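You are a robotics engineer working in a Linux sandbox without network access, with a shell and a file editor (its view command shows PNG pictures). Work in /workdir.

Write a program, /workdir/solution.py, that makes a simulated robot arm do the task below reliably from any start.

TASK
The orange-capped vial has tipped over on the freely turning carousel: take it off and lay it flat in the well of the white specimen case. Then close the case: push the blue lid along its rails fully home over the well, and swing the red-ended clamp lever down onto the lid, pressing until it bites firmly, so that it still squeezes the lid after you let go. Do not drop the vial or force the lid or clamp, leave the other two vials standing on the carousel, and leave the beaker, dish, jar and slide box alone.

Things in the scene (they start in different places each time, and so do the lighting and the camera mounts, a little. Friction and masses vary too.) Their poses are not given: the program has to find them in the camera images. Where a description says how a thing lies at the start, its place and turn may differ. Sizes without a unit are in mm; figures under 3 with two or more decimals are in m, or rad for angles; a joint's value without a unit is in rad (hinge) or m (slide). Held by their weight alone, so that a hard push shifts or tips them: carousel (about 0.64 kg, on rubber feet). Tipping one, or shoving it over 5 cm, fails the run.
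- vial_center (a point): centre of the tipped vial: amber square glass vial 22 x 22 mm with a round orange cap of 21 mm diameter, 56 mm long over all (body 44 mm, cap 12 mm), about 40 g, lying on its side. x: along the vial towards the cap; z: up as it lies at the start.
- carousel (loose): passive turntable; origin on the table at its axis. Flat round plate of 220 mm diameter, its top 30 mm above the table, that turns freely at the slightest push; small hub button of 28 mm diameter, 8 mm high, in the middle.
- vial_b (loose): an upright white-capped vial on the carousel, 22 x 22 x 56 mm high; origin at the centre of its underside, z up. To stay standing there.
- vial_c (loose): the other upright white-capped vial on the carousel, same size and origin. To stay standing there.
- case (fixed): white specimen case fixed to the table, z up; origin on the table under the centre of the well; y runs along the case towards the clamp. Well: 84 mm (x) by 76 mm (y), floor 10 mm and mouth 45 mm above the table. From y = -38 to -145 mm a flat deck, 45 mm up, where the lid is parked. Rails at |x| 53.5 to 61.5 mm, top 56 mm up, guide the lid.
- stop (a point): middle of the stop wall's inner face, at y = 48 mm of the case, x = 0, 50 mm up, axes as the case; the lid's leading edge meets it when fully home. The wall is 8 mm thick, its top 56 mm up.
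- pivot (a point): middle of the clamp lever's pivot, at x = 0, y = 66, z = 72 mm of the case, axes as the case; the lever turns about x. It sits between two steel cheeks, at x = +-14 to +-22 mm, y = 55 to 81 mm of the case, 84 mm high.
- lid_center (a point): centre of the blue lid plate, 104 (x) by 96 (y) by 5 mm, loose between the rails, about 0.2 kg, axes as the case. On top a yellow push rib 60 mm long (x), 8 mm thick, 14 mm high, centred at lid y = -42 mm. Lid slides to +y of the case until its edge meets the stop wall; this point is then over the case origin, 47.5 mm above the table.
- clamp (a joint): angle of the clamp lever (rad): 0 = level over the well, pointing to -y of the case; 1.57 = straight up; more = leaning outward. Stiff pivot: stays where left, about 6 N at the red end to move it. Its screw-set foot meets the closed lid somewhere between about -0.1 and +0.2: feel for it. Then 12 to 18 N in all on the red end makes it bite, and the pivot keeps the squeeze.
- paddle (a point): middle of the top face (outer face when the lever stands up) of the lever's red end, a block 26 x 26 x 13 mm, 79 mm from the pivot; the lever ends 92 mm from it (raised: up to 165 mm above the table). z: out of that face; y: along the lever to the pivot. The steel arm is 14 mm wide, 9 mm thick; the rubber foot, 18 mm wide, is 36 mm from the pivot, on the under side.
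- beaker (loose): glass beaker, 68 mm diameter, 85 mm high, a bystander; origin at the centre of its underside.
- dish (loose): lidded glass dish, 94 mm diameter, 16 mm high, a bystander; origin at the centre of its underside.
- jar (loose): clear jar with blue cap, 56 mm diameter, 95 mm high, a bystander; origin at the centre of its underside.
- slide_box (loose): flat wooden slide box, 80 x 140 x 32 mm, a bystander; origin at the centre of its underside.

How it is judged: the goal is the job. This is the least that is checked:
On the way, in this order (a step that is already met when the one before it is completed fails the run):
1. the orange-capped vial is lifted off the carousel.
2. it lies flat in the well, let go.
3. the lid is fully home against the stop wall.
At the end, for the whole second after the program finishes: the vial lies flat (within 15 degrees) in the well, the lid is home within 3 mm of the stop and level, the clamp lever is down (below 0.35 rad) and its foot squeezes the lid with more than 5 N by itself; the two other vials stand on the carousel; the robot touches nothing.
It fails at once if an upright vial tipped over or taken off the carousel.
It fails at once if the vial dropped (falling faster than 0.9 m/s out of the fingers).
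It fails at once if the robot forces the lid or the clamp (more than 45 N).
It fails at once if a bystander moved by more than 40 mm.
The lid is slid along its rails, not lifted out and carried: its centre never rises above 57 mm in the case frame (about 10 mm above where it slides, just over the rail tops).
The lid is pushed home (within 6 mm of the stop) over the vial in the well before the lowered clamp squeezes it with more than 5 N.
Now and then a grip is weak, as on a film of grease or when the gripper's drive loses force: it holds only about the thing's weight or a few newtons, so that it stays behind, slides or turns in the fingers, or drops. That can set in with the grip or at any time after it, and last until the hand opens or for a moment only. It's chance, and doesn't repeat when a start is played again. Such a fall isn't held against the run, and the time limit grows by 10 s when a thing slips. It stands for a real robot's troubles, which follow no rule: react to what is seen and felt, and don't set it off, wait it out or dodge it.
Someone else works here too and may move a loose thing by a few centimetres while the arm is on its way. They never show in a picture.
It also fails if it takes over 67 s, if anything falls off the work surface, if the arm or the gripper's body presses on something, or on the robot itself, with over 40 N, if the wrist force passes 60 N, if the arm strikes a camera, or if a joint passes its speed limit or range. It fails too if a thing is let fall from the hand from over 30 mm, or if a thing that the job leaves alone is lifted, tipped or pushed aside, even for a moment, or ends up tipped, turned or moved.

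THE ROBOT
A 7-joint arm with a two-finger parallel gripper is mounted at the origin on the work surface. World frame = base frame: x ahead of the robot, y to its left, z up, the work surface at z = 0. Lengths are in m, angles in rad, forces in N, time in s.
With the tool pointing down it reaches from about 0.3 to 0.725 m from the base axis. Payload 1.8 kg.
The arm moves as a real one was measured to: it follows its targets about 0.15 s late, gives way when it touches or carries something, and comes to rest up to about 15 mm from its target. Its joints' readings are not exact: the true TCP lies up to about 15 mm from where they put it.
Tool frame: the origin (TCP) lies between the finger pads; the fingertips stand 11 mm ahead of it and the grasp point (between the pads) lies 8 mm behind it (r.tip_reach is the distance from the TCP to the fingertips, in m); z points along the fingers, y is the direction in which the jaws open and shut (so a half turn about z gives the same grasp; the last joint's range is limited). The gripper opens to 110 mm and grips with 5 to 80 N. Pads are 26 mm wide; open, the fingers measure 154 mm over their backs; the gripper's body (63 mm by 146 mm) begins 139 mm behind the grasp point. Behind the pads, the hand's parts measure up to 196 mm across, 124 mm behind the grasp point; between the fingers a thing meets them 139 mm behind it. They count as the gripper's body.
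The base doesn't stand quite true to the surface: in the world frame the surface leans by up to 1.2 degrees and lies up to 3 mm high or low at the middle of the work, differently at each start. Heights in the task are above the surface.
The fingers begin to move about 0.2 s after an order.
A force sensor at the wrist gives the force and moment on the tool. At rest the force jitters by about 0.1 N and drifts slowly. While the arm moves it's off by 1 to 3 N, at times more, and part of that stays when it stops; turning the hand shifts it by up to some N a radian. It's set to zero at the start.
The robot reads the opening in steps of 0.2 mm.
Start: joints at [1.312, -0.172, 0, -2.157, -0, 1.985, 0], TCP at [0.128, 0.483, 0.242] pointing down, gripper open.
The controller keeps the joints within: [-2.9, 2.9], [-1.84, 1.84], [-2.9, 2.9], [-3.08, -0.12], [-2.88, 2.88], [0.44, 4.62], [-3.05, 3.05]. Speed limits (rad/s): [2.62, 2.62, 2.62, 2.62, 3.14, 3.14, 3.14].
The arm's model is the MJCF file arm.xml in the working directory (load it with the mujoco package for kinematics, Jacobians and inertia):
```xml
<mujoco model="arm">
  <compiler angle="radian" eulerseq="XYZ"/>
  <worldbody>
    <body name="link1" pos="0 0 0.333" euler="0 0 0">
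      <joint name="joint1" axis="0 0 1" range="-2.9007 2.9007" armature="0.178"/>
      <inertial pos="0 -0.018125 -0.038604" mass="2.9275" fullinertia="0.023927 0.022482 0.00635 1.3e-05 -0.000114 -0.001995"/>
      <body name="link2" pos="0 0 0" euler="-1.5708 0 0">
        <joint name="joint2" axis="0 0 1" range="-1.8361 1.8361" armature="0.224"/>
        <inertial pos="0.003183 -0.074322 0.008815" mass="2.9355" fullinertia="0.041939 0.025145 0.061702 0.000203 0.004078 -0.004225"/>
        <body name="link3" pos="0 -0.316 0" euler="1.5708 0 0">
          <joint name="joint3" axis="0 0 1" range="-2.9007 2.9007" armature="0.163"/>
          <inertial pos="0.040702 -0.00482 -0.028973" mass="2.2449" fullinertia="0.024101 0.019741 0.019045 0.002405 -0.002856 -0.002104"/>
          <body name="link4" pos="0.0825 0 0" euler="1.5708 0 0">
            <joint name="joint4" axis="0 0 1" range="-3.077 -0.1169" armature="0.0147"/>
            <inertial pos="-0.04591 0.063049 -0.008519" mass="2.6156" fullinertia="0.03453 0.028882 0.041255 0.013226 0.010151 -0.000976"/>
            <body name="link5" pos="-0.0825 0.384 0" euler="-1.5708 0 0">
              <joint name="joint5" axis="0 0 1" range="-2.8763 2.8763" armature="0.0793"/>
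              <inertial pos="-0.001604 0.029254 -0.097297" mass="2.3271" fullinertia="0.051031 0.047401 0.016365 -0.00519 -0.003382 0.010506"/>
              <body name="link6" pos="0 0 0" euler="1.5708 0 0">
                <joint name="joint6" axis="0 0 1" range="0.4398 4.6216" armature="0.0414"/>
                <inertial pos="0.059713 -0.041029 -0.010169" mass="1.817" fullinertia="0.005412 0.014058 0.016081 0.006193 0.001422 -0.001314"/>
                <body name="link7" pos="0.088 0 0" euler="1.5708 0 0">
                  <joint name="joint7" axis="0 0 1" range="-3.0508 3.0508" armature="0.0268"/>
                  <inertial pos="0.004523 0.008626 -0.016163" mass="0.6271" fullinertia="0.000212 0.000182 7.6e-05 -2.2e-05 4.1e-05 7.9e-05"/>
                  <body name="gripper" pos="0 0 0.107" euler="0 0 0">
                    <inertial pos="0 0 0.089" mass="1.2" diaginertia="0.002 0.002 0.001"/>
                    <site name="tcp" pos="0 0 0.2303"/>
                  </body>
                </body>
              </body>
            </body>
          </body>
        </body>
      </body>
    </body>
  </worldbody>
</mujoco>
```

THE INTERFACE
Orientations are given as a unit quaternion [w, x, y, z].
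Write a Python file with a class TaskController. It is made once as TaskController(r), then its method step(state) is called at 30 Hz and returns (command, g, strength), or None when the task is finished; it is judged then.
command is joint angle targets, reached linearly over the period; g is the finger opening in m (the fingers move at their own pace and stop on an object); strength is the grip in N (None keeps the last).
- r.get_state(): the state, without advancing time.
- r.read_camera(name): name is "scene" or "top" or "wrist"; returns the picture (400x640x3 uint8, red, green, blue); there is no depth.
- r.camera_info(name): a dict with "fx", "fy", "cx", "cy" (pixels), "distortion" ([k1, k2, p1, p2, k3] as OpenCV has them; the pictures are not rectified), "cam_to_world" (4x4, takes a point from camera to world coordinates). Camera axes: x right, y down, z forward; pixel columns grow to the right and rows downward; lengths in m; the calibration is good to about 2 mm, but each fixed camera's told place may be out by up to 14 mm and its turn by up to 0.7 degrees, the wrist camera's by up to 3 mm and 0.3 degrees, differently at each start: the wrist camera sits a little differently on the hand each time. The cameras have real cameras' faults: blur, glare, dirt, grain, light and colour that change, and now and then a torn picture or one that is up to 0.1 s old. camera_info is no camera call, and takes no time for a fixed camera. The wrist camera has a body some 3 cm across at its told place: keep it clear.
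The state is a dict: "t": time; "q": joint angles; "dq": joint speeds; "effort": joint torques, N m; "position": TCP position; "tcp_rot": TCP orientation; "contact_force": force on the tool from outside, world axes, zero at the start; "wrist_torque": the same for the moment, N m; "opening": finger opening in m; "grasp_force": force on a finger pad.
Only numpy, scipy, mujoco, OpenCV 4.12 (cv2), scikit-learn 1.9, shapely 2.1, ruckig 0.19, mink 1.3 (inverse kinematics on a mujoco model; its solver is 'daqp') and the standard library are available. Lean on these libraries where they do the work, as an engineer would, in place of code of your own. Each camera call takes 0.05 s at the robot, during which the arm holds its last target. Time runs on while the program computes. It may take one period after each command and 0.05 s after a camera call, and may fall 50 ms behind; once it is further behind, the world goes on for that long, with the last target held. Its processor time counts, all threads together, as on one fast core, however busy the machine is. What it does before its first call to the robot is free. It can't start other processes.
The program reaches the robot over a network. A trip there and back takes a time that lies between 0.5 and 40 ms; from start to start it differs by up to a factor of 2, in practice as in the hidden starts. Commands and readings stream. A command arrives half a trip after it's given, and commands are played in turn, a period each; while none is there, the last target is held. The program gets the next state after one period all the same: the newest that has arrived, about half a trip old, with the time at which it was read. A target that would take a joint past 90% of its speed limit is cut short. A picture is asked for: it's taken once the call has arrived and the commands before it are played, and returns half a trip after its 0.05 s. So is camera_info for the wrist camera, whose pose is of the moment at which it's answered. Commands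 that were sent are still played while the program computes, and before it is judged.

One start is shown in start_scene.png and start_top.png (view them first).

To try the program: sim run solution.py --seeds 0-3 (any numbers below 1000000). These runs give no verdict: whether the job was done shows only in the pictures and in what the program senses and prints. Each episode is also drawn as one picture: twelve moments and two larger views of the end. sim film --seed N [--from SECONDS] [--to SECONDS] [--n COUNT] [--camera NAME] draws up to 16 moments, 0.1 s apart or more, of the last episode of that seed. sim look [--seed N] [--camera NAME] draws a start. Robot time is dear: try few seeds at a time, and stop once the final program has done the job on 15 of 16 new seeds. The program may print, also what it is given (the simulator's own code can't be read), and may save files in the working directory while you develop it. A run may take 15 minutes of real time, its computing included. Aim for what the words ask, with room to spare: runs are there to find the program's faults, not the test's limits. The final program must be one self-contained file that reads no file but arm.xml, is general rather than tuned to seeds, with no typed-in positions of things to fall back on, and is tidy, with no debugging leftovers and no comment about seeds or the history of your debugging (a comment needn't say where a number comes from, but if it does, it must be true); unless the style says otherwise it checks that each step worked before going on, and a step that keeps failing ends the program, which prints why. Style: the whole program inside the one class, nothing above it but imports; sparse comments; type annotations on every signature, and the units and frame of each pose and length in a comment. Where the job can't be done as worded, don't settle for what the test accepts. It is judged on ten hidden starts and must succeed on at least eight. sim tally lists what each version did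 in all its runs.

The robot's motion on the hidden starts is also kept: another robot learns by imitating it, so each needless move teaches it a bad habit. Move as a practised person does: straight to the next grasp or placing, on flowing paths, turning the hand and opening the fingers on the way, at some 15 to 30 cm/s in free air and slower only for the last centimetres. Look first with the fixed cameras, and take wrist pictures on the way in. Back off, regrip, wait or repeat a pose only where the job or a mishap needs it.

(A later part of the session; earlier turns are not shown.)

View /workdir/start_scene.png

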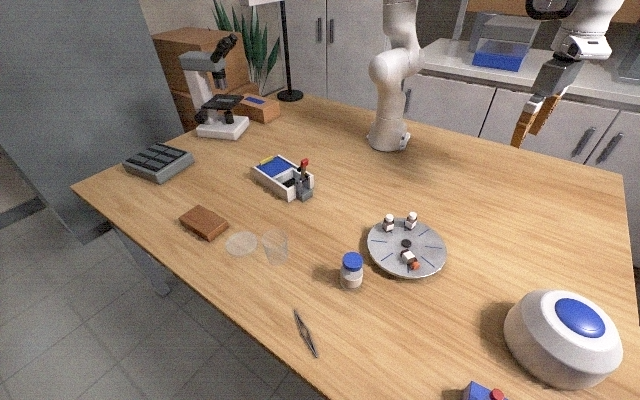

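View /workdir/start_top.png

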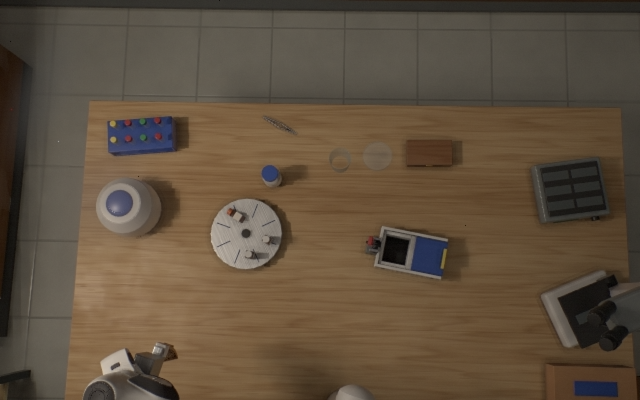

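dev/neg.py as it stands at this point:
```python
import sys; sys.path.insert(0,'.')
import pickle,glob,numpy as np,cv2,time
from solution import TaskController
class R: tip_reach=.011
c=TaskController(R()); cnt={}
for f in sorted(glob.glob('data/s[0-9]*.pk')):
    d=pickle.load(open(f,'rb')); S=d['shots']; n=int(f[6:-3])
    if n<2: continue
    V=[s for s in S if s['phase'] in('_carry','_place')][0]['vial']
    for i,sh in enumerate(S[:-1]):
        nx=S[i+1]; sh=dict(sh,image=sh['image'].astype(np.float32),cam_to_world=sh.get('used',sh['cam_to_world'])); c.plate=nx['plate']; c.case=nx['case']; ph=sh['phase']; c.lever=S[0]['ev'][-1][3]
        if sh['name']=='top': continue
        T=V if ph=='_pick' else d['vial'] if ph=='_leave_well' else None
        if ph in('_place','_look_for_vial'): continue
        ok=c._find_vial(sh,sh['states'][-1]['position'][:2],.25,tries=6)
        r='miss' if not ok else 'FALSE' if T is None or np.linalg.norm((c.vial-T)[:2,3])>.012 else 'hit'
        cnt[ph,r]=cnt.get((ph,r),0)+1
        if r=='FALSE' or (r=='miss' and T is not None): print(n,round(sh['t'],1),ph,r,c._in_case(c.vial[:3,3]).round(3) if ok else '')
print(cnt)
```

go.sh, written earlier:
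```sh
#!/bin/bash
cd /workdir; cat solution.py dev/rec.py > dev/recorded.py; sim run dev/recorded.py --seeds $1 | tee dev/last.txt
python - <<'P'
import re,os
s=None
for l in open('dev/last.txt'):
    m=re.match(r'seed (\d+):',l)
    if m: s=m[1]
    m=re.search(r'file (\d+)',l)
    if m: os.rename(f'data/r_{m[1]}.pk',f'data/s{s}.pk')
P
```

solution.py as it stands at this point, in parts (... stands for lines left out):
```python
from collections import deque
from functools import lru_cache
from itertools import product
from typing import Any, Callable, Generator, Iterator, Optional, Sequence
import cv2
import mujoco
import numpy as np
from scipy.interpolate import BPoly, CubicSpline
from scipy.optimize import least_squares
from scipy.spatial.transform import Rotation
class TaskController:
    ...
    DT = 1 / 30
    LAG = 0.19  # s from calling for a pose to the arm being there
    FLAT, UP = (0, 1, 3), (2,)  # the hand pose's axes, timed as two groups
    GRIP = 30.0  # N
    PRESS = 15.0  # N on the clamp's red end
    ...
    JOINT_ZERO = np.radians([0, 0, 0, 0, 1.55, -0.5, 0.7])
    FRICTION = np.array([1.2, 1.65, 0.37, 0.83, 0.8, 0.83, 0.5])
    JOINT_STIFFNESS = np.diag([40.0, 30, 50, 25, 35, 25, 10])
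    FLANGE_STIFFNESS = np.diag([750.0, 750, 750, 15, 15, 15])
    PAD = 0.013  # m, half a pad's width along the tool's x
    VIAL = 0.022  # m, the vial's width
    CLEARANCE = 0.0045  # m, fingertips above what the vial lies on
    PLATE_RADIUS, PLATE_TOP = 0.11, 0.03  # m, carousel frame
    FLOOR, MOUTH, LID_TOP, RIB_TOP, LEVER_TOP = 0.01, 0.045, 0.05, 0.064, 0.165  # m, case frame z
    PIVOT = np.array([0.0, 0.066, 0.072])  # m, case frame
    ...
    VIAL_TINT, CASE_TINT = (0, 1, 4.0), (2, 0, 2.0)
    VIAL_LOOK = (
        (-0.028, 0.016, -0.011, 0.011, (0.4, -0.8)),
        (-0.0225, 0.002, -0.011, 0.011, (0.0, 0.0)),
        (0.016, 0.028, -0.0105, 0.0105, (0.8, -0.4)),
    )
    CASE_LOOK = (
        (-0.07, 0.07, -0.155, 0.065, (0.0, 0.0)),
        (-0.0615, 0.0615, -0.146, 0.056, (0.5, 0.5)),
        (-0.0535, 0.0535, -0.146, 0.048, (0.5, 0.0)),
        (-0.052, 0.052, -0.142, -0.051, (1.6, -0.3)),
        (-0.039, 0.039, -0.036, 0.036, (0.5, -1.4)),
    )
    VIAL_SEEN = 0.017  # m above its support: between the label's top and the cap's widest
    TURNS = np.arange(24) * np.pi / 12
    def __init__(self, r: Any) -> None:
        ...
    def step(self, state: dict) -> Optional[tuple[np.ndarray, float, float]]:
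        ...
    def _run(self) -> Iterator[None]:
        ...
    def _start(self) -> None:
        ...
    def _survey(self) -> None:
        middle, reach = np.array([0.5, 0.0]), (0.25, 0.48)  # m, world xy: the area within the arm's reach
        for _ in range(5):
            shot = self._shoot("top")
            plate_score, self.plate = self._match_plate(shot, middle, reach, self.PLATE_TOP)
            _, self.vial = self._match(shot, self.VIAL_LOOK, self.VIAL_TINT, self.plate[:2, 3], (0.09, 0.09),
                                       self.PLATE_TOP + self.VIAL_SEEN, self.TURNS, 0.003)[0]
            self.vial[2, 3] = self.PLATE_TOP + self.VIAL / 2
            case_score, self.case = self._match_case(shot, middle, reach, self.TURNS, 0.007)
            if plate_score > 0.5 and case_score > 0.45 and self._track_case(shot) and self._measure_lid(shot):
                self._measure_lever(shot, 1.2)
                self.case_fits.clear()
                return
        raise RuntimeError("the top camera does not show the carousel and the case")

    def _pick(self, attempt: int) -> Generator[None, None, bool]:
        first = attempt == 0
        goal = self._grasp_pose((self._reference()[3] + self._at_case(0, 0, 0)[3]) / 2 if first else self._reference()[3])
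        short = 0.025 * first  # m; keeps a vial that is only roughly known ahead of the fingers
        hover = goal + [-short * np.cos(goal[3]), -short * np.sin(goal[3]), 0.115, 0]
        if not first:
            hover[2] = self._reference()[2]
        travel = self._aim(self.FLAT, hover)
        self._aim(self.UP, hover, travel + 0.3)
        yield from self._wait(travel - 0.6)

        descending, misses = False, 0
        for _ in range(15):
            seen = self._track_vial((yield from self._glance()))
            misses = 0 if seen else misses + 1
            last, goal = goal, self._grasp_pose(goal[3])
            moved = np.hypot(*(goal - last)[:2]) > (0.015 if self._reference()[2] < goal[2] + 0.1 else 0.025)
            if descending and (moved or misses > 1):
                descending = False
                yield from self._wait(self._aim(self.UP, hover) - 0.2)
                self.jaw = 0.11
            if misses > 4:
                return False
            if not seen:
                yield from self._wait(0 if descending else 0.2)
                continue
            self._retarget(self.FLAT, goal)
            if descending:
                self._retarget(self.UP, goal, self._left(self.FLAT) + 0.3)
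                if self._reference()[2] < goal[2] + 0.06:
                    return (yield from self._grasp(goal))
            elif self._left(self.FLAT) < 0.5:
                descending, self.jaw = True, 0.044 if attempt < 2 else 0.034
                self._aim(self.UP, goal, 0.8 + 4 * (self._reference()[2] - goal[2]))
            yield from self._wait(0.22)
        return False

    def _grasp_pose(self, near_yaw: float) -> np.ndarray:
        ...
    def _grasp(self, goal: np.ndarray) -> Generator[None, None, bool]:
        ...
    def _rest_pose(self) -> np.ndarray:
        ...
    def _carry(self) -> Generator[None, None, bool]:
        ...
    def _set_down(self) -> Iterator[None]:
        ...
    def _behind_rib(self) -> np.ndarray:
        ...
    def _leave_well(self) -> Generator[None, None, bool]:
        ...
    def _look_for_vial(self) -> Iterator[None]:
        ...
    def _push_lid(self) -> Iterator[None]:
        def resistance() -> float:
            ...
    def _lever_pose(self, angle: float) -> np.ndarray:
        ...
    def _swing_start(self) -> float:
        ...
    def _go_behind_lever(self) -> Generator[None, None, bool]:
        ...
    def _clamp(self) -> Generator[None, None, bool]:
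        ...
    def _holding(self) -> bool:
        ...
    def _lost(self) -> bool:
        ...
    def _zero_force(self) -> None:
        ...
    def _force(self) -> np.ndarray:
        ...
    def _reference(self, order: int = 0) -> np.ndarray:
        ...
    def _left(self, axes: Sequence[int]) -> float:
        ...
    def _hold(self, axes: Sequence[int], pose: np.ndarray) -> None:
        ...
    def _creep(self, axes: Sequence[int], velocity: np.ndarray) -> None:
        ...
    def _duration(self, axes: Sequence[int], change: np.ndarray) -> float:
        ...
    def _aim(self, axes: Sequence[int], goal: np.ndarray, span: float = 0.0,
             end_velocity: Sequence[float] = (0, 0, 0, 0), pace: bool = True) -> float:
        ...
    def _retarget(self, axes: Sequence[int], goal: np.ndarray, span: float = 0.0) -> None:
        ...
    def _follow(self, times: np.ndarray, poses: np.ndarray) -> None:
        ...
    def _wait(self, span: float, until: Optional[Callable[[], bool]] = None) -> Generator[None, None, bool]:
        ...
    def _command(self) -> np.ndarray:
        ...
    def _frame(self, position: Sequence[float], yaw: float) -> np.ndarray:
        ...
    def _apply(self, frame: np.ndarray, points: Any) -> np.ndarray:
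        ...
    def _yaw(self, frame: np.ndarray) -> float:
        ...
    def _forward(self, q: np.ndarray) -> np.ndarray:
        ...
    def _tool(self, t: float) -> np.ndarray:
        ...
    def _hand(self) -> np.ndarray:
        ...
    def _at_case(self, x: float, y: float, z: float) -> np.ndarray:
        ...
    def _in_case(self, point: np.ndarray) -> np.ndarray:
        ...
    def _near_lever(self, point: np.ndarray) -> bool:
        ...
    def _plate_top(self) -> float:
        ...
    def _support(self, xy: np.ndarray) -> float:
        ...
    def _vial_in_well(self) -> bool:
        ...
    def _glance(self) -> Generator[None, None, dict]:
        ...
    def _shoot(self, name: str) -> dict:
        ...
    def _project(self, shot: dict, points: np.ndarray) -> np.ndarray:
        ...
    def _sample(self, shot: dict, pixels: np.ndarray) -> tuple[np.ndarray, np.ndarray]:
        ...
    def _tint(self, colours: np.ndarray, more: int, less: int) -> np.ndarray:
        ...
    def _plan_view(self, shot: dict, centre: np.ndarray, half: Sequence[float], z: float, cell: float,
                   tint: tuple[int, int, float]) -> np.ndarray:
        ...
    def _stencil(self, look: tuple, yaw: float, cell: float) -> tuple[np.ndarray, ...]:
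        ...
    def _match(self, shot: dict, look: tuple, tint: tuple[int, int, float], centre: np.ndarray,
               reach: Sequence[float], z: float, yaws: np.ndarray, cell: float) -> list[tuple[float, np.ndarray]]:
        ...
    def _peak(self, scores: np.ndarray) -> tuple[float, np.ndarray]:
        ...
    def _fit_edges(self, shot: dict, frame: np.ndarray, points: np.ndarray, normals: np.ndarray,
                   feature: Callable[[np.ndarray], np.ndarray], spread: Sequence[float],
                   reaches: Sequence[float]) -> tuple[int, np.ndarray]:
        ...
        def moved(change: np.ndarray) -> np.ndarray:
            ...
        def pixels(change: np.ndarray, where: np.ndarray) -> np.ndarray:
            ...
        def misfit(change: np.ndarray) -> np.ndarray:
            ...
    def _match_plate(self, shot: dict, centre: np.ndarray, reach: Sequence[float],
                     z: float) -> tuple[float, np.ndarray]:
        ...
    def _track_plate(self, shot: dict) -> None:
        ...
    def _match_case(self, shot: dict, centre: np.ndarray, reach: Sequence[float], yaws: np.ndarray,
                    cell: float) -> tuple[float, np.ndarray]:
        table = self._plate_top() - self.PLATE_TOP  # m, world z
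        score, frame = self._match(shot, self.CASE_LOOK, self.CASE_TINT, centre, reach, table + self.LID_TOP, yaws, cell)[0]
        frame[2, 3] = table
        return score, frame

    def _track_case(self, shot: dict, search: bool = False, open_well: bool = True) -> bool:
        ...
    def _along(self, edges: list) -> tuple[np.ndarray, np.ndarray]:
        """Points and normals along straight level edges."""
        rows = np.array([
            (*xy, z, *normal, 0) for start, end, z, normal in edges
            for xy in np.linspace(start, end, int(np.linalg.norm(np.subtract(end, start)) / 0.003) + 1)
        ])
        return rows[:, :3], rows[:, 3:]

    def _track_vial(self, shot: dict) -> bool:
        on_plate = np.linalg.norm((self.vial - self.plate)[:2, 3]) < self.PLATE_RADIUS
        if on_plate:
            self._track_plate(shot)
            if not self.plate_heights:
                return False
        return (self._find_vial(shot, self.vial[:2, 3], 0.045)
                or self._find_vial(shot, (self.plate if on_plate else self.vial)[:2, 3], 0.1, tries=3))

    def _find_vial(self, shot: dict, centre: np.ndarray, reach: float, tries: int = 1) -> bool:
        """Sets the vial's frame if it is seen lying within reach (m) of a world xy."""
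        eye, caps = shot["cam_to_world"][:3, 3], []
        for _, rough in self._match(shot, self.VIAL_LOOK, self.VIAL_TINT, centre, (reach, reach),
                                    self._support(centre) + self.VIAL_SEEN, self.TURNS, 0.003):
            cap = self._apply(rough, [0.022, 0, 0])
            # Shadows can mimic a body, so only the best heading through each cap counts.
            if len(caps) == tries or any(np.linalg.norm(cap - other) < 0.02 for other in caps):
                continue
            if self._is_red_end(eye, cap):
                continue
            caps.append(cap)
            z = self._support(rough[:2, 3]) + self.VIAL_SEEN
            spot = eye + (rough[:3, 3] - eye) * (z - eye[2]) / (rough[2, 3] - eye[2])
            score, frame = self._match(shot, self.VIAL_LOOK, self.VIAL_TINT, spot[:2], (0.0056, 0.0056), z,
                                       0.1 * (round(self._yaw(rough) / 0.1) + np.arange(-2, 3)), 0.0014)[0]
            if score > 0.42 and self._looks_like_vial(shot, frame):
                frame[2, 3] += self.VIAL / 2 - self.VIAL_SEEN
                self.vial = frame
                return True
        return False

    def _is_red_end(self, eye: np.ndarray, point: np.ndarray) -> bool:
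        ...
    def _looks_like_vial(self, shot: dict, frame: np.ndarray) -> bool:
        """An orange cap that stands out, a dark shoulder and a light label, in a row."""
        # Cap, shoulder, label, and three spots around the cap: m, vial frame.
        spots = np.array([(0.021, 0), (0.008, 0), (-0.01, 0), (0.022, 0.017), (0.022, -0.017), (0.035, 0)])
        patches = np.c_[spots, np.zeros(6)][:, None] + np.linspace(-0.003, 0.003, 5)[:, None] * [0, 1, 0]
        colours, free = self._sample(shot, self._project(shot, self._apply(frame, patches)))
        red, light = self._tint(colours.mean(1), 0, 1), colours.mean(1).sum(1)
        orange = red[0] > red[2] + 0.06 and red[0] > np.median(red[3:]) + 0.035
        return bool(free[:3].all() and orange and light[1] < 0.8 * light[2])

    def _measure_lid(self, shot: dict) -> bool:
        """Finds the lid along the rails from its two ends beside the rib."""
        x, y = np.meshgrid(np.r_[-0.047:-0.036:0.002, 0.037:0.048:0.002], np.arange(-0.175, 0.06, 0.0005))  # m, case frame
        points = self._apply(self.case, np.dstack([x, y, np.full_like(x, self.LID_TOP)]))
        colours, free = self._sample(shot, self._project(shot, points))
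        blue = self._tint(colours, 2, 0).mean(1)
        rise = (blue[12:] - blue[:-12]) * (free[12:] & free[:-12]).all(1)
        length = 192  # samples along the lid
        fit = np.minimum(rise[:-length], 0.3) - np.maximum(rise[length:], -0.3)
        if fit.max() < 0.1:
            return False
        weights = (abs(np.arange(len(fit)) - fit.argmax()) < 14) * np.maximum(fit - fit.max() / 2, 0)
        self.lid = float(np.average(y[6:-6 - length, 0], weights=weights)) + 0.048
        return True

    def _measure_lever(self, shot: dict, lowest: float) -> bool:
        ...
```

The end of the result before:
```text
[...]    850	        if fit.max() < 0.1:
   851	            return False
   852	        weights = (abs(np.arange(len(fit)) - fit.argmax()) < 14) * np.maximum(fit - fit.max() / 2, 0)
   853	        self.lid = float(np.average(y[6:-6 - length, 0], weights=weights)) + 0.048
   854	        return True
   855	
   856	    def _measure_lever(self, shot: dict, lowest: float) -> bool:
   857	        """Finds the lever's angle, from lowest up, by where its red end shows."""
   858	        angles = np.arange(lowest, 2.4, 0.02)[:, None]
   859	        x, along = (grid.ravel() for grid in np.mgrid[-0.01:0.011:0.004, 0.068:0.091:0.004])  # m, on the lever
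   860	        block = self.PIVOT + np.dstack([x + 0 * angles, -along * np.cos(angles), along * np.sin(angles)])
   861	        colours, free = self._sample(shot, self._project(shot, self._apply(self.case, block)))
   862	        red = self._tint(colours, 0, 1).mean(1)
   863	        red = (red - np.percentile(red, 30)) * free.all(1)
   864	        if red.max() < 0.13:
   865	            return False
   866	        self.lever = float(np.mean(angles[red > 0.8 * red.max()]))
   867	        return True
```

```bash
cd /workdir && cp solution.py dev/sol_before_polish.py && python - <<'E'
s=open('solution.py').read()
def rep(a,b):
    global s
    assert s.count(a)==1,a
    s=s.replace(a,b)
rep("""            score, frame = self._match(shot, self.VIAL_LOOK, self.VIAL_TINT, spot[:2], (0.0056, 0.0056), z,
                                       0.1 * (round(self._yaw(rough) / 0.1) + np.arange(-2, 3)), 0.0014)[0]
""","""            if abs(z - rough[2, 3]) > 0.015:  # found at the wrong scale, so its heading is in doubt
                _, rough = self._match_vial(shot, spot[:2], 0.03, z, self.TURNS, 0.003)[0]
                spot = rough[:3, 3]
            yaws = 0.1 * (round(self._yaw(rough) / 0.1) + np.arange(-2, 3))
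            score, frame = self._match_vial(shot, spot[:2], 0.0056, z, yaws, 0.0014)[0]
""")
rep("""        for _, rough in self._match(shot, self.VIAL_LOOK, self.VIAL_TINT, centre, (reach, reach),
                                    self._support(centre) + self.VIAL_SEEN, self.TURNS, 0.003):
""","""        level = self._support(centre) + self.VIAL_SEEN  # m, world z
        for _, rough in self._match_vial(shot, centre, reach, level, self.TURNS, 0.003):
""")
rep("""            _, self.vial = self._match(shot, self.VIAL_LOOK, self.VIAL_TINT, self.plate[:2, 3], (0.09, 0.09),
                                       self.PLATE_TOP + self.VIAL_SEEN, self.TURNS, 0.003)[0]
""","""            level = self.PLATE_TOP + self.VIAL_SEEN  # m, world z
            _, self.vial = self._match_vial(shot, self.plate[:2, 3], 0.09, level, self.TURNS, 0.003)[0]
""")
rep("""    def _track_vial(self, shot: dict) -> bool:
""","""    def _match_vial(self, shot: dict, centre: np.ndarray, reach: float, z: float, yaws: np.ndarray,
                    cell: float) -> list[tuple[float, np.ndarray]]:
        return self._match(shot, self.VIAL_LOOK, self.VIAL_TINT, centre, (reach, reach), z, yaws, cell)

    def _track_vial(self, shot: dict) -> bool:
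""")
rep("""        goal = self._grasp_pose((self._reference()[3] + self._at_case(0, 0, 0)[3]) / 2 if first else self._reference()[3])
""","""        yaw = self._reference()[3]
        goal = self._grasp_pose((yaw + self._at_case(0, 0, 0)[3]) / 2 if first else yaw)
""")
rep("""        score, frame = self._match(shot, self.CASE_LOOK, self.CASE_TINT, centre, reach, table + self.LID_TOP, yaws, cell)[0]
""","""        level = table + self.LID_TOP
        score, frame = self._match(shot, self.CASE_LOOK, self.CASE_TINT, centre, reach, level, yaws, cell)[0]
""")
rep("""        x, y = np.meshgrid(np.r_[-0.047:-0.036:0.002, 0.037:0.048:0.002], np.arange(-0.175, 0.06, 0.0005))  # m, case frame
""","""        strips = np.r_[-0.047:-0.036:0.002, 0.037:0.048:0.002]  # m, case frame x
        x, y = np.meshgrid(strips, np.arange(-0.175, 0.06, 0.0005))
""")
open('solution.py','w').write(s)
E
awk 'length>120{print FILENAME": "FNR": "length}' solution.py; cat dev/drop.py dev/go.sh; cat dev/recorded.py | tail -70; python dev/neg.py 2>&1 | tail -8; sim tally
```

```text

_B2=TaskController
class TaskController(_B2):
    def step(s,st):
        o=super().step(st)
        if not hasattr(s,'when'): s.when=np.random.default_rng().uniform(.3,2.6); s.t0=None
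        if s.phase=='_carry' and s.t0 is None: s.t0=st['t']; print('drop at +',round(s.when,2))
        if o is not None and s.t0 is not None and 0<st['t']-s.t0-s.when<.2: return o[0],.028,o[2]
        return o
#!/bin/bash
cd /workdir; cat solution.py dev/rec.py $2 > dev/recorded.py; sim run dev/recorded.py --seeds $1 > dev/last.txt; grep -v -E "printed:|drawn" dev/last.txt | sed "s/(forces smoothed.*limit)//"
python - <<'P'
import re,os
s=None
for l in open('dev/last.txt'):
    m=re.match(r'seed (\d+):',l)
    if m: s=m[1]
    m=re.search(r'file (\d+)',l)
    if m: os.rename(f'data/r_{m[1]}.pk',f'data/s{s}.pk')
P
        patches = np.c_[spots, np.zeros(6)][:, None] + np.linspace(-0.003, 0.003, 5)[:, None] * [0, 1, 0]
        colours, free = self._sample(shot, self._project(shot, self._apply(frame, patches)))
        red, light = self._tint(colours.mean(1), 0, 1), colours.mean(1).sum(1)
        orange = red[0] > red[2] + 0.06 and red[0] > np.median(red[3:]) + 0.035
        return bool(free[:3].all() and orange and light[1] < 0.8 * light[2])

    def _measure_lid(self, shot: dict) -> bool:
        """Finds the lid along the rails from its two ends beside the rib."""
        x, y = np.meshgrid(np.r_[-0.047:-0.036:0.002, 0.037:0.048:0.002], np.arange(-0.175, 0.06, 0.0005))  # m, case frame
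        points = self._apply(self.case, np.dstack([x, y, np.full_like(x, self.LID_TOP)]))
        colours, free = self._sample(shot, self._project(shot, points))
        blue = self._tint(colours, 2, 0).mean(1)
        rise = (blue[12:] - blue[:-12]) * (free[12:] & free[:-12]).all(1)
        length = 192  # samples along the lid
        fit = np.minimum(rise[:-length], 0.3) - np.maximum(rise[length:], -0.3)
        if fit.max() < 0.1:
            return False
        weights = (abs(np.arange(len(fit)) - fit.argmax()) < 14) * np.maximum(fit - fit.max() / 2, 0)
        self.lid = float(np.average(y[6:-6 - length, 0], weights=weights)) + 0.048
        return True

    def _measure_lever(self, shot: dict, lowest: float) -> bool:
        """Finds the lever's angle, from lowest up, by where its red end shows."""
        angles = np.arange(lowest, 2.4, 0.02)[:, None]
        x, along = (grid.ravel() for grid in np.mgrid[-0.01:0.011:0.004, 0.068:0.091:0.004])  # m, on the lever
        block = self.PIVOT + np.dstack([x + 0 * angles, -along * np.cos(angles), along * np.sin(angles)])
        colours, free = self._sample(shot, self._project(shot, self._apply(self.case, block)))
        red = self._tint(colours, 0, 1).mean(1)
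        red = (red - np.percentile(red, 30)) * free.all(1)
        if red.max() < 0.13:
            return False
        self.lever = float(np.mean(angles[red > 0.8 * red.max()]))
        return True

import pickle as _pk, time as _tm
_Base = TaskController
class TaskController(_Base):
    def __init__(s, r):
        super().__init__(r); s.LOG=[]; s.SHOTS=[]; s.phase=''; s.MSG=[]
        for n in ('_pick','_carry','_set_down','_leave_well','_go_behind_lever','_push_lid','_clamp','_look_for_vial'):
            def w(*a,_n=n,_f=getattr(s,n),**k):
                s.phase=_n; v=yield from _f(*a,**k); s.MSG.append(f'{_n[1:]} {s.clock:.1f}'+(' FALSE' if v is False else '')); return v
            setattr(s,n,w)
        for n in ('_match','_match_plate','_fit_edges','_measure_lid','_measure_lever','_looks_like_vial'):
            def w(*a,_n=n,_f=getattr(s,n),**k):
                v=_f(*a,**k); u=v[0] if _n=='_match' else v
                s.SHOTS[-1]['ev'].append((_n,(u[0],u[1].copy()) if isinstance(u,tuple) else u,s.lid,s.lever)); s.SHOTS[-1]['used']=a[0]['cam_to_world'].copy(); return v
            setattr(s,n,w)
    def _shoot(s,name):
        sh=super()._shoot(name)
        s.SHOTS.append(dict(sh,cam_to_world=sh['cam_to_world'].copy(),image=sh['image'][:290 if name=='wrist' else 400].astype(np.uint8),name=name,phase=s.phase,t=s.states[-1]['t'],states=list(s.states),ev=[],mount=s.mount,**{k:np.copy(getattr(s,k)) for k in ('case','plate','vial')}))
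        return sh
    def step(s,st):
        try: o=super().step(st)
        except Exception:
            import traceback; print(traceback.format_exc()); o=None
        if o is not None: s.LOG.append((dict(s.states[-1],position=s._hand()[:3]),s._reference(),s.phase,s._force() if len(s.states)>1 else np.zeros(3),s.jaw,s.correction.copy()))
        if o is None:
            ID=_tm.time_ns(); _pk.dump(dict(log=s.LOG,shots=s.SHOTS[:60],**{k:getattr(s,k) for k in ('case','plate','vial')}),open(f'/workdir/data/r_{ID}.pk','wb'))
            print(', '.join(s.MSG),'file',ID)
        return o

_B2=TaskController
class TaskController(_B2):
    def step(s,st):
        o=super().step(st)
        if not hasattr(s,'when'): s.when=np.random.default_rng().uniform(.3,2.6); s.t0=None
        if s.phase=='_carry' and s.t0 is None: s.t0=st['t']; print('drop at +',round(s.when,2))
        if o is not None and s.t0 is not None and 0<st['t']-s.t0-s.when<.2: return o[0],.028,o[2]
        return o
16 5.5 _pick miss 
2 1.5 _pick miss 
8 2.0 _pick FALSE [-0.     0.338  0.038]
8 5.5 _carry FALSE [-0.032  0.049  0.061]
9 1.4 _pick miss 
9 25.1 _clamp FALSE [-0.005  0.019  0.021]
9 25.2 _clamp FALSE [-0.003  0.012  0.021]
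{('_pick', 'hit'): 67, ('_carry', 'miss'): 44, ('_leave_well', 'hit'): 11, ('_go_behind_lever', 'miss'): 17, ('_pick', 'FALSE'): 14, ('_carry', 'FALSE'): 2, ('_pick', 'miss'): 3, ('_clamp', 'miss'): 2, ('_clamp', 'FALSE'): 2}
version 1, dev/probe0.py: 2 runs, on seeds 0-1; peak wrist force 0 N, highest fall 0 mm, largest shift of a thing to be left alone 0 mm
version 2, dev/probe0.py: 14 runs, on seeds 2-15; peak wrist force 0 N, highest fall 0 mm, largest shift of a thing to be left alone 0 mm
version 3, dev/probe1.py: 3 runs, on seeds 0-2; peak wrist force 2 N, highest fall 0 mm, largest shift of a thing to be left alone 0 mm
version 4, dev/recorded.py: 1 runs, on seeds 0; peak wrist force 8 N, highest fall 0 mm, largest shift of a thing to be left alone 0 mm
version 5, dev/recorded.py: 2 runs, on seeds 0-1; peak wrist force 2 N, highest fall 0 mm, largest shift of a thing to be left alone 0 mm
version 6, dev/recorded.py: 2 runs, on seeds 0-1; peak wrist force 18 N, highest fall 1 mm, largest shift of a thing to be left alone 0 mm
version 7, dev/recorded.py: 4 runs, on seeds 2-5; peak wrist force 18 N, highest fall 0 mm, largest shift of a thing to be left alone 0 mm
version 8, dev/recorded.py: 4 runs, on seeds 4,6-8; peak wrist force 18 N, highest fall 0 mm, largest shift of a thing to be left alone 0 mm
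version 9, dev/recorded.py: 4 runs, on seeds 9-12; peak wrist force 46 N, highest fall 0 mm, largest shift of a thing to be left alone 0 mm
version 10, dev/recorded.py: 4 runs, on seeds 13-16; peak wrist force 16 N, highest fall 129 mm, largest shift of a thing to be left alone 0 mm
The program as it stands hasn't run.
```

```bash
cd /workdir && cat dev/neg.py; python dev/neg.py > /tmp/new.txt 2>&1; cp solution.py /tmp/sol_new.py; cp dev/sol_before_polish.py solution.py; python dev/neg.py > /tmp/old.txt 2>&1; cp /tmp/sol_new.py solution.py; diff /tmp/old.txt /tmp/new.txt; cat /tmp/new.txt
```

```text
import sys; sys.path.insert(0,'.')
import pickle,glob,numpy as np,cv2,time
from solution import TaskController
class R: tip_reach=.011
c=TaskController(R()); cnt={}
for f in sorted(glob.glob('data/s[0-9]*.pk')):
    d=pickle.load(open(f,'rb')); S=d['shots']; n=int(f[6:-3])
    if n<2: continue
    V=[s for s in S if s['phase'] in('_carry','_place')][0]['vial']
    for i,sh in enumerate(S[:-1]):
        nx=S[i+1]; sh=dict(sh,image=sh['image'].astype(np.float32),cam_to_world=sh.get('used',sh['cam_to_world'])); c.plate=nx['plate']; c.case=nx['case']; ph=sh['phase']; c.lever=S[0]['ev'][-1][3]
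        if sh['name']=='top': continue
        T=V if ph=='_pick' else d['vial'] if ph=='_leave_well' else None
        if ph in('_place','_look_for_vial'): continue
        ok=c._find_vial(sh,sh['states'][-1]['position'][:2],.25,tries=6)
        r='miss' if not ok else 'FALSE' if T is None or np.linalg.norm((c.vial-T)[:2,3])>.012 else 'hit'
        cnt[ph,r]=cnt.get((ph,r),0)+1
        if r=='FALSE' or (r=='miss' and T is not None): print(n,round(sh['t'],1),ph,r,c._in_case(c.vial[:3,3]).round(3) if ok else '')
print(cnt)
17a18
> 8 5.5 _carry FALSE [-0.032  0.049  0.061]
21c22
< {('_pick', 'hit'): 67, ('_carry', 'miss'): 45, ('_leave_well', 'hit'): 11, ('_go_behind_lever', 'miss'): 17, ('_pick', 'FALSE'): 14, ('_carry', 'FALSE'): 1, ('_pick', 'miss'): 3, ('_clamp', 'miss'): 2, ('_clamp', 'FALSE'): 2}
---
> {('_pick', 'hit'): 67, ('_carry', 'miss'): 44, ('_leave_well', 'hit'): 11, ('_go_behind_lever', 'miss'): 17, ('_pick', 'FALSE'): 14, ('_carry', 'FALSE'): 2, ('_pick', 'miss'): 3, ('_clamp', 'miss'): 2, ('_clamp', 'FALSE'): 2}
14 7.9 _pick FALSE [ 0.019 -0.083  0.061]
14 8.2 _pick FALSE [ 0.02  -0.082  0.061]
14 8.5 _pick FALSE [ 0.021 -0.083  0.061]
14 8.9 _pick FALSE [ 0.02  -0.082  0.061]
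14 9.2 _pick FALSE [ 0.02  -0.082  0.061]
14 9.5 _pick FALSE [ 0.02  -0.082  0.061]
14 9.8 _pick FALSE [ 0.02  -0.082  0.061]
15 1.9 _pick FALSE [-0.108  0.273  0.041]
15 2.2 _pick FALSE [-0.107  0.274  0.04 ]
15 2.5 _pick FALSE [-0.106  0.272  0.038]
15 10.3 _carry FALSE [ 0.224 -0.179  0.012]
16 1.8 _pick FALSE [-0.147  0.555  0.041]
16 2.1 _pick FALSE [-0.149  0.558  0.04 ]
16 2.4 _pick FALSE [-0.148  0.56   0.041]
16 5.5 _pick miss 
2 1.5 _pick miss 
8 2.0 _pick FALSE [-0.     0.338  0.038]
8 5.5 _carry FALSE [-0.032  0.049  0.061]
9 1.4 _pick miss 
9 25.1 _clamp FALSE [-0.005  0.019  0.021]
9 25.2 _clamp FALSE [-0.003  0.012  0.021]
{('_pick', 'hit'): 67, ('_carry', 'miss'): 44, ('_leave_well', 'hit'): 11, ('_go_behind_lever', 'miss'): 17, ('_pick', 'FALSE'): 14, ('_carry', 'FALSE'): 2, ('_pick', 'miss'): 3, ('_clamp', 'miss'): 2, ('_clamp', 'FALSE'): 2}
```

```bash
cd /workdir && python - <<'E'
import sys; sys.path.insert(0,'.')
import pickle,numpy as np,cv2
from solution import TaskController
class R: tip_reach=.011
c=TaskController(R())
out=[]
for n,t in((8,5.5),(15,10.3),(8,2.0)):
  d=pickle.load(open(f'data/s{n}.pk','rb')); S=d['shots']
  for i,sh in enumerate(S[:-1]):
    if abs(sh['t']-t)<.06:
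        nx=S[i+1]; sh=dict(sh,image=sh['image'].astype(np.float32),cam_to_world=sh.get('used',sh['cam_to_world'])); c.plate=nx['plate']; c.case=nx['case']; c.lever=S[0]['ev'][-1][3]
        print(c._find_vial(sh,sh['states'][-1]['position'][:2],.25,tries=6),c.lever)
        im=sh['image'].astype(np.uint8)[...,::-1].copy()
        p=c._project(sh,c._apply(c.vial,[[-.028,0,.006],[.028,0,.006]])).astype(int)
        cv2.arrowedLine(im,tuple(map(int,p[0])),tuple(map(int,p[1])),(0,255,0),1); out.append(im)
cv2.imwrite('pics/m.png',np.vstack(out))
E
```

View /workdir/pics/m.png

```text
True 1.4600000000000002
True 1.8400000000000005
True 1.4600000000000002
```

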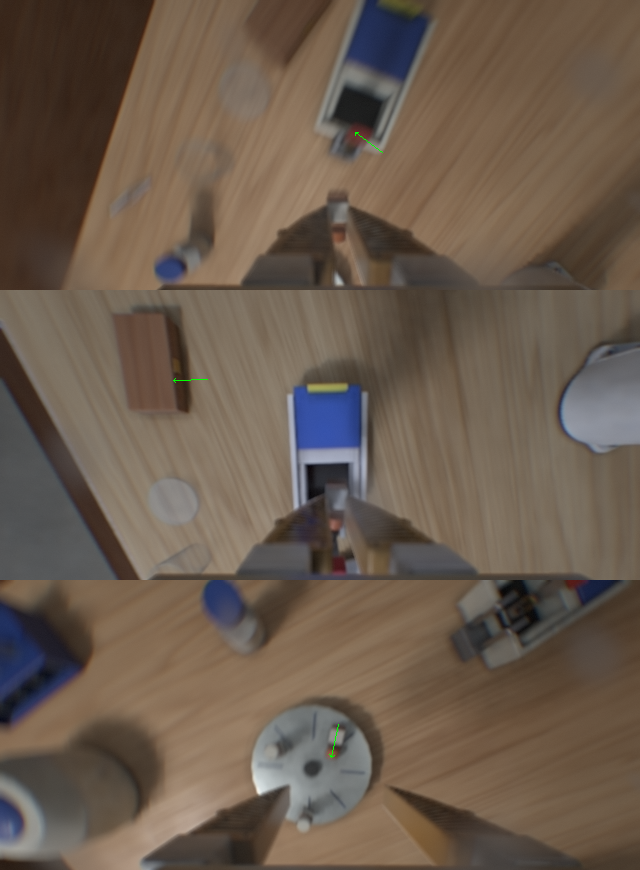

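```bash
cd /workdir && python - <<'E'
s=open('solution.py').read()
a="""            if score > 0.42 and self._looks_like_vial(shot, frame):
"""
b="""            cap = self._apply(frame, [0.022, 0, 0])
            if score > 0.42 and self._looks_like_vial(shot, frame) and not self._is_red_end(eye, cap):
"""
assert a in s
open('solution.py','w').write(s.replace(a,b))
t=open('dev/neg.py').read()
t=t.replace("        cnt[ph,r]","""        if ok:
            spots = np.array([(0.021, 0), (0.008, 0), (-0.01, 0), (0.022, 0.017), (0.022, -0.017), (0.035, 0)])
            F=c.vial.copy(); F[2,3]+=.006
            patches = np.c_[spots, np.zeros(6)][:, None] + np.linspace(-0.003, 0.003, 5)[:, None] * [0, 1, 0]
            col,fr=c._sample(sh, c._project(sh, c._apply(F, patches))); m=col.mean(1); red=c._tint(m,0,1); l=m.sum(1)
            print('V',n,round(sh['t'],1),ph,r,red.round(2),'gap %.2f'%(red[0]-red[3:].max()),l[:3].round(),'rb %.2f'%c._tint(m,0,2)[0], 'labelrb %.2f'%c._tint(m,0,2)[2])
        cnt[ph,r]""")
open('dev/neg2.py','w').write(t)
E
python dev/neg2.py | grep -E '^V|^\{' | awk '{print}' | sort -t'g' -k2 | awk 'NR%1==0' | cut -c1-150 | head -110
```

```text
V 15 10.3 _carry FALSE [0.17 0.12 0.06 0.17 0.12 0.11] gap 0.00 [131. 128. 329.] rb 0.31 labelrb 0.15
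V 6 3.4 _pick hit [ 0.09  0.01 -0.02 -0.02 -0.03 -0.03] gap 0.11 [314. 245. 413.] rb 0.13 labelrb -0.00
V 6 2.2 _pick hit [ 0.09 -0.   -0.02 -0.02 -0.04 -0.02] gap 0.11 [318. 278. 423.] rb 0.14 labelrb -0.01
V 6 3.1 _pick hit [ 0.09  0.01 -0.02 -0.02 -0.04 -0.02] gap 0.11 [331. 279. 448.] rb 0.14 labelrb -0.01
V 10 11.0 _leave_well hit [ 0.23  0.17  0.    0.01  0.11 -0.  ] gap 0.12 [177. 135. 472.] rb 0.38 labelrb 0.03
V 9 25.2 _clamp FALSE [ 0.21  0.19 -0.02  0.08  0.07  0.09] gap 0.12 [290. 291. 371.] rb 0.19 labelrb -0.03
V 9 25.1 _clamp FALSE [ 0.2   0.18 -0.02  0.06  0.07  0.06] gap 0.12 [299. 296. 377.] rb 0.18 labelrb -0.03
V 8 8.8 _leave_well hit [ 0.16  0.11  0.01 -0.01 -0.    0.03] gap 0.13 [202. 175. 349.] rb 0.25 labelrb 0.02
V 6 9.3 _leave_well hit [ 0.14  0.06 -0.02 -0.    0.   -0.02] gap 0.13 [314. 195. 457.] rb 0.21 labelrb 0.01
V 6 2.8 _pick hit [ 0.12  0.02 -0.02 -0.02 -0.03 -0.03] gap 0.14 [312. 234. 414.] rb 0.19 labelrb 0.00
V 6 2.0 _pick hit [ 0.12  0.   -0.02 -0.02 -0.04 -0.03] gap 0.14 [326. 275. 398.] rb 0.19 labelrb -0.01
V 15 12.4 _leave_well hit [ 0.19  0.09 -0.02 -0.    0.04  0.  ] gap 0.15 [333. 175. 537.] rb 0.25 labelrb -0.07
V 15 1.9 _pick FALSE [ 0.17  0.07 -0.02 -0.    0.   -0.01] gap 0.16 [280. 166. 485.] rb 0.20 labelrb -0.07
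V 16 1.8 _pick FALSE [ 0.17  0.08 -0.01 -0.01  0.01 -0.01] gap 0.16 [293. 235. 504.] rb 0.24 labelrb -0.00
V 15 2.2 _pick FALSE [ 0.15  0.05 -0.02 -0.01 -0.01 -0.01] gap 0.16 [295. 183. 470.] rb 0.18 labelrb -0.07
V 6 1.4 _pick hit [ 0.18  0.11 -0.02 -0.01  0.    0.01] gap 0.17 [188. 126. 321.] rb 0.33 labelrb 0.01
V 15 2.5 _pick FALSE [ 0.16  0.06 -0.02 -0.01 -0.01 -0.01] gap 0.17 [274. 177. 466.] rb 0.20 labelrb -0.07
V 13 2.3 _pick hit [ 0.18  0.09 -0.   -0.03 -0.03  0.01] gap 0.17 [326. 157. 438.] rb 0.31 labelrb 0.01
V 9 16.5 _leave_well hit [ 0.16  0.04  0.   -0.02 -0.01 -0.02] gap 0.17 [338. 241. 473.] rb 0.22 labelrb 0.00
V 14 8.9 _pick FALSE [ 0.19  0.12  0.01 -0.02 -0.06  0.02] gap 0.17 [348. 194. 500.] rb 0.27 labelrb 0.01
V 14 14.9 _leave_well hit [0.21 0.17 0.01 0.03 0.02 0.05] gap 0.17 [352. 149. 496.] rb 0.32 labelrb 0.01
V 16 2.1 _pick FALSE [ 0.18  0.08 -0.01 -0.    0.   -0.01] gap 0.17 [359. 224. 499.] rb 0.26 labelrb -0.00
V 4 9.5 _leave_well hit [ 0.2   0.13 -0.03 -0.01 -0.    0.01] gap 0.18 [153. 130. 367.] rb 0.35 labelrb 0.01
V 9 7.5 _pick hit [ 0.2   0.07 -0.    0.01  0.01  0.02] gap 0.18 [280. 183. 417.] rb 0.32 labelrb -0.00
V 6 1.7 _pick hit [ 0.17  0.07 -0.02 -0.02 -0.03 -0.01] gap 0.18 [287. 162. 405.] rb 0.30 labelrb 0.00
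V 15 6.8 _pick hit [ 0.17  0.06 -0.02 -0.01 -0.01 -0.01] gap 0.18 [295. 181. 475.] rb 0.22 labelrb -0.06
V 15 6.1 _pick hit [ 0.17  0.07 -0.02 -0.01 -0.01 -0.01] gap 0.18 [315. 182. 495.] rb 0.21 labelrb -0.07
V 12 11.2 _leave_well hit [ 0.19  0.17 -0.02 -0.02 -0.01  0.01] gap 0.19 [142.  82. 384.] rb 0.35 labelrb -0.01
V 11 12.0 _leave_well hit [ 0.19  0.11 -0.04 -0.01 -0.01 -0.02] gap 0.19 [187. 144. 359.] rb 0.33 labelrb 0.01
V 9 1.9 _pick hit [ 0.21  0.12 -0.    0.01  0.03  0.02] gap 0.19 [254. 140. 419.] rb 0.36 labelrb 0.00
V 16 5.2 _pick hit [ 0.2   0.09 -0.01  0.01 -0.    0.  ] gap 0.19 [254. 169. 437.] rb 0.30 labelrb -0.00
V 9 2.2 _pick hit [0.22 0.1  0.   0.01 0.01 0.03] gap 0.19 [268. 144. 415.] rb 0.36 labelrb 0.00
V 15 6.4 _pick hit [ 0.18  0.1  -0.02 -0.01 -0.01 -0.01] gap 0.19 [300. 172. 498.] rb 0.23 labelrb -0.07
V 7 2.8 _pick hit [ 0.11 -0.   -0.08 -0.08 -0.08 -0.08] gap 0.19 [308. 191. 446.] rb 0.25 labelrb -0.07
V 14 8.2 _pick FALSE [ 0.21  0.13  0.01 -0.06 -0.07  0.02] gap 0.19 [313. 176. 472.] rb 0.29 labelrb 0.01
V 8 3.1 _pick hit [ 0.19  0.13  0.   -0.01  0.   -0.02] gap 0.19 [322. 148. 434.] rb 0.32 labelrb 0.02
V 14 9.5 _pick FALSE [ 0.21  0.17  0.01 -0.01 -0.    0.02] gap 0.19 [324. 144. 465.] rb 0.31 labelrb 0.01
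V 14 9.2 _pick FALSE [ 0.21  0.19  0.01 -0.01 -0.09  0.02] gap 0.19 [332. 145. 480.] rb 0.32 labelrb 0.01
V 8 2.4 _pick hit [ 0.19  0.12  0.01 -0.02 -0.01 -0.02] gap 0.19 [332. 165. 445.] rb 0.30 labelrb 0.02
V 14 9.8 _pick FALSE [ 0.22  0.16  0.01 -0.01  0.02  0.03] gap 0.19 [337. 156. 485.] rb 0.33 labelrb 0.01
V 5 2.0 _pick hit [0.25 0.19 0.03 0.01 0.05 0.02] gap 0.20 [199.  83. 317.] rb 0.39 labelrb 0.05
V 3 3.1 _pick hit [ 0.21  0.18 -0.   -0.01  0.01 -0.01] gap 0.20 [253.  87. 398.] rb 0.35 labelrb 0.00
V 2 1.8 _pick hit [ 0.21  0.11 -0.01 -0.    0.    0.01] gap 0.20 [255. 132. 364.] rb 0.43 labelrb 0.09
V 13 1.6 _pick hit [ 0.2   0.12 -0.01 -0.03 -0.03  0.01] gap 0.20 [260. 170. 427.] rb 0.37 labelrb 0.01
V 11 2.9 _pick hit [ 0.18  0.05 -0.04 -0.03 -0.02 -0.04] gap 0.20 [263. 156. 387.] rb 0.31 labelrb 0.02
V 11 3.2 _pick hit [ 0.17  0.05 -0.04 -0.04 -0.03 -0.04] gap 0.20 [265. 160. 401.] rb 0.30 labelrb 0.02
V 7 8.5 _leave_well hit [ 0.14  0.06 -0.08 -0.06 -0.07 -0.11] gap 0.20 [269. 130. 287.] rb 0.30 labelrb -0.08
V 8 1.7 _pick hit [ 0.2   0.11  0.   -0.01 -0.    0.  ] gap 0.20 [270. 177. 398.] rb 0.36 labelrb 0.02
V 7 2.2 _pick hit [ 0.13  0.03 -0.08 -0.07 -0.08 -0.09] gap 0.20 [278. 151. 424.] rb 0.28 labelrb -0.07
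V 13 2.6 _pick hit [ 0.19  0.08 -0.   -0.01 -0.03 -0.02] gap 0.20 [286. 148. 426.] rb 0.34 labelrb 0.01
V 13 2.0 _pick hit [ 0.19  0.07 -0.01 -0.02 -0.03 -0.01] gap 0.20 [292. 173. 431.] rb 0.34 labelrb 0.01
V 7 3.1 _pick hit [ 0.12  0.01 -0.08 -0.08 -0.08 -0.08] gap 0.20 [299. 158. 428.] rb 0.26 labelrb -0.07
V 16 2.4 _pick FALSE [ 0.2   0.1  -0.01 -0.01 -0.   -0.  ] gap 0.20 [299. 164. 470.] rb 0.29 labelrb -0.00
V 8 2.8 _pick hit [ 0.19  0.15  0.   -0.02 -0.01 -0.02] gap 0.20 [308. 135. 443.] rb 0.32 labelrb 0.02
V 7 2.5 _pick hit [ 0.12  0.   -0.08 -0.08 -0.08 -0.09] gap 0.20 [308. 185. 432.] rb 0.26 labelrb -0.07
V 14 8.5 _pick FALSE [ 0.21  0.13  0.01 -0.06 -0.08  0.01] gap 0.20 [318. 170. 473.] rb 0.31 labelrb 0.00
V 16 13.3 _leave_well hit [ 0.22  0.14 -0.01  0.01  0.03  0.02] gap 0.20 [334. 176. 551.] rb 0.35 labelrb -0.00
V 14 2.4 _pick hit [0.23 0.17 0.01 0.02 0.01 0.  ] gap 0.21 [232. 122. 424.] rb 0.36 labelrb 0.01
V 3 1.9 _pick hit [ 0.22  0.08 -0.   -0.   -0.01  0.01] gap 0.21 [242. 161. 398.] rb 0.36 labelrb -0.00
V 3 2.5 _pick hit [ 0.21  0.15 -0.   -0.01 -0.   -0.01] gap 0.21 [252. 102. 403.] rb 0.34 labelrb -0.00
V 3 2.8 _pick hit [ 0.21  0.15 -0.   -0.01 -0.   -0.01] gap 0.21 [261.  99. 408.] rb 0.35 labelrb -0.00
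V 16 5.7 _pick hit [ 0.21  0.09 -0.01 -0.01 -0.   -0.01] gap 0.21 [262. 178. 463.] rb 0.31 labelrb -0.00
V 2 2.0 _pick hit [ 0.21  0.12 -0.01 -0.01 -0.01 -0.01] gap 0.21 [268. 122. 374.] rb 0.39 labelrb 0.09
V 15 5.8 _pick hit [ 0.21  0.14 -0.02 -0.01  0.01  0.01] gap 0.21 [277. 150. 497.] rb 0.29 labelrb -0.06
V 9 2.5 _pick hit [ 0.22  0.11  0.    0.01  0.01 -0.01] gap 0.21 [280. 148. 442.] rb 0.37 labelrb 0.00
V 15 5.5 _pick hit [ 0.22  0.15 -0.02 -0.   -0.    0.01] gap 0.21 [287. 141. 499.] rb 0.31 labelrb -0.06
V 8 2.0 _pick FALSE [ 0.2   0.1   0.   -0.01 -0.01 -0.01] gap 0.21 [296. 166. 429.] rb 0.34 labelrb 0.02
V 14 7.9 _pick FALSE [ 0.23  0.17  0.01 -0.08 -0.08  0.02] gap 0.21 [306. 148. 473.] rb 0.34 labelrb 0.01
V 12 2.5 _pick hit [ 0.2   0.15 -0.02 -0.03 -0.02 -0.03] gap 0.22 [190.  88. 365.] rb 0.36 labelrb -0.01
V 12 2.2 _pick hit [ 0.2   0.15 -0.02 -0.02 -0.02 -0.01] gap 0.22 [203.  80. 298.] rb 0.38 labelrb -0.01
V 12 2.8 _pick hit [ 0.2   0.15 -0.02 -0.03 -0.03 -0.02] gap 0.22 [206.  87. 367.] rb 0.37 labelrb -0.01
V 3 2.2 _pick hit [ 0.21  0.12 -0.   -0.01 -0.   -0.  ] gap 0.22 [248. 123. 406.] rb 0.35 labelrb -0.00
V 2 2.7 _pick hit [ 0.22  0.12 -0.01 -0.   -0.    0.  ] gap 0.22 [250. 119. 357.] rb 0.45 labelrb 0.09
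V 2 2.4 _pick hit [ 0.21  0.12 -0.01 -0.   -0.01 -0.  ] gap 0.22 [257. 124. 369.] rb 0.43 labelrb 0.09
V 4 2.9 _pick hit [ 0.22  0.11 -0.03 -0.02 -0.   -0.02] gap 0.22 [262. 121. 426.] rb 0.41 labelrb 0.01
V 10 1.8 _pick hit [0.23 0.16 0.   0.01 0.01 0.01] gap 0.22 [263.  96. 401.] rb 0.39 labelrb 0.03
V 9 7.1 _pick hit [ 0.23  0.11  0.    0.01  0.01 -0.01] gap 0.22 [264. 135. 419.] rb 0.39 labelrb 0.00
V 11 3.5 _pick hit [ 0.19  0.07 -0.04 -0.04 -0.04 -0.04] gap 0.22 [264. 152. 405.] rb 0.32 labelrb 0.02
V 4 2.5 _pick hit [ 0.22  0.11 -0.03 -0.02  0.   -0.02] gap 0.22 [265. 124. 414.] rb 0.41 labelrb 0.01
V 4 3.2 _pick hit [ 0.21  0.1  -0.03 -0.03 -0.02 -0.02] gap 0.22 [267. 144. 436.] rb 0.38 labelrb 0.01
V 9 6.8 _pick hit [0.24 0.13 0.   0.02 0.01 0.01] gap 0.22 [268. 137. 451.] rb 0.39 labelrb 0.00
V 9 2.9 _pick hit [0.23 0.13 0.   0.01 0.01 0.01] gap 0.22 [280. 140. 453.] rb 0.39 labelrb 0.00
V 9 3.2 _pick hit [0.23 0.13 0.   0.01 0.01 0.01] gap 0.22 [282. 141. 461.] rb 0.39 labelrb 0.00
V 16 6.1 _pick hit [ 0.21  0.09 -0.01 -0.01 -0.01 -0.01] gap 0.22 [301. 177. 404.] rb 0.33 labelrb -0.00
V 14 2.7 _pick hit [0.24 0.17 0.01 0.01 0.01 0.  ] gap 0.23 [254. 117. 442.] rb 0.40 labelrb 0.01
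V 11 3.8 _pick hit [ 0.19  0.07 -0.04 -0.04 -0.03 -0.04] gap 0.23 [261. 142. 389.] rb 0.34 labelrb 0.02
V 4 3.5 _pick hit [ 0.21  0.1  -0.03 -0.03 -0.02 -0.02] gap 0.23 [271. 144. 432.] rb 0.39 labelrb 0.01
V 16 6.4 _pick hit [ 0.23  0.1  -0.01 -0.   -0.   -0.01] gap 0.23 [327. 205. 449.] rb 0.37 labelrb -0.00
V 10 2.1 _pick hit [ 0.24  0.18  0.01 -0.02 -0.   -0.01] gap 0.24 [261. 102. 410.] rb 0.40 labelrb 0.03
V 5 2.3 _pick hit [0.27 0.17 0.04 0.   0.02 0.02] gap 0.25 [198.  77. 316.] rb 0.43 labelrb 0.05
V 10 2.5 _pick hit [ 0.24  0.18  0.01 -0.02 -0.01 -0.01] gap 0.25 [263.  99. 409.] rb 0.40 labelrb 0.03
V 14 3.0 _pick hit [0.26 0.19 0.01 0.01 0.01 0.01] gap 0.25 [264. 113. 450.] rb 0.41 labelrb 0.01
V 5 3.1 _pick hit [ 0.28  0.19  0.03 -0.01  0.02 -0.  ] gap 0.26 [194.  74. 315.] rb 0.44 labelrb 0.05
V 5 2.6 _pick hit [0.27 0.18 0.04 0.   0.01 0.  ] gap 0.26 [198.  78. 322.] rb 0.42 labelrb 0.05
V 5 2.9 _pick hit [ 0.27  0.15  0.03 -0.    0.01  0.  ] gap 0.26 [206.  82. 321.] rb 0.43 labelrb 0.05
{('_pick', 'hit'): 67, ('_carry', 'miss'): 45, ('_leave_well', 'hit'): 11, ('_go_behind_lever', 'miss'): 17, ('_pick', 'FALSE'): 14, ('_carry', 'FALSE
```

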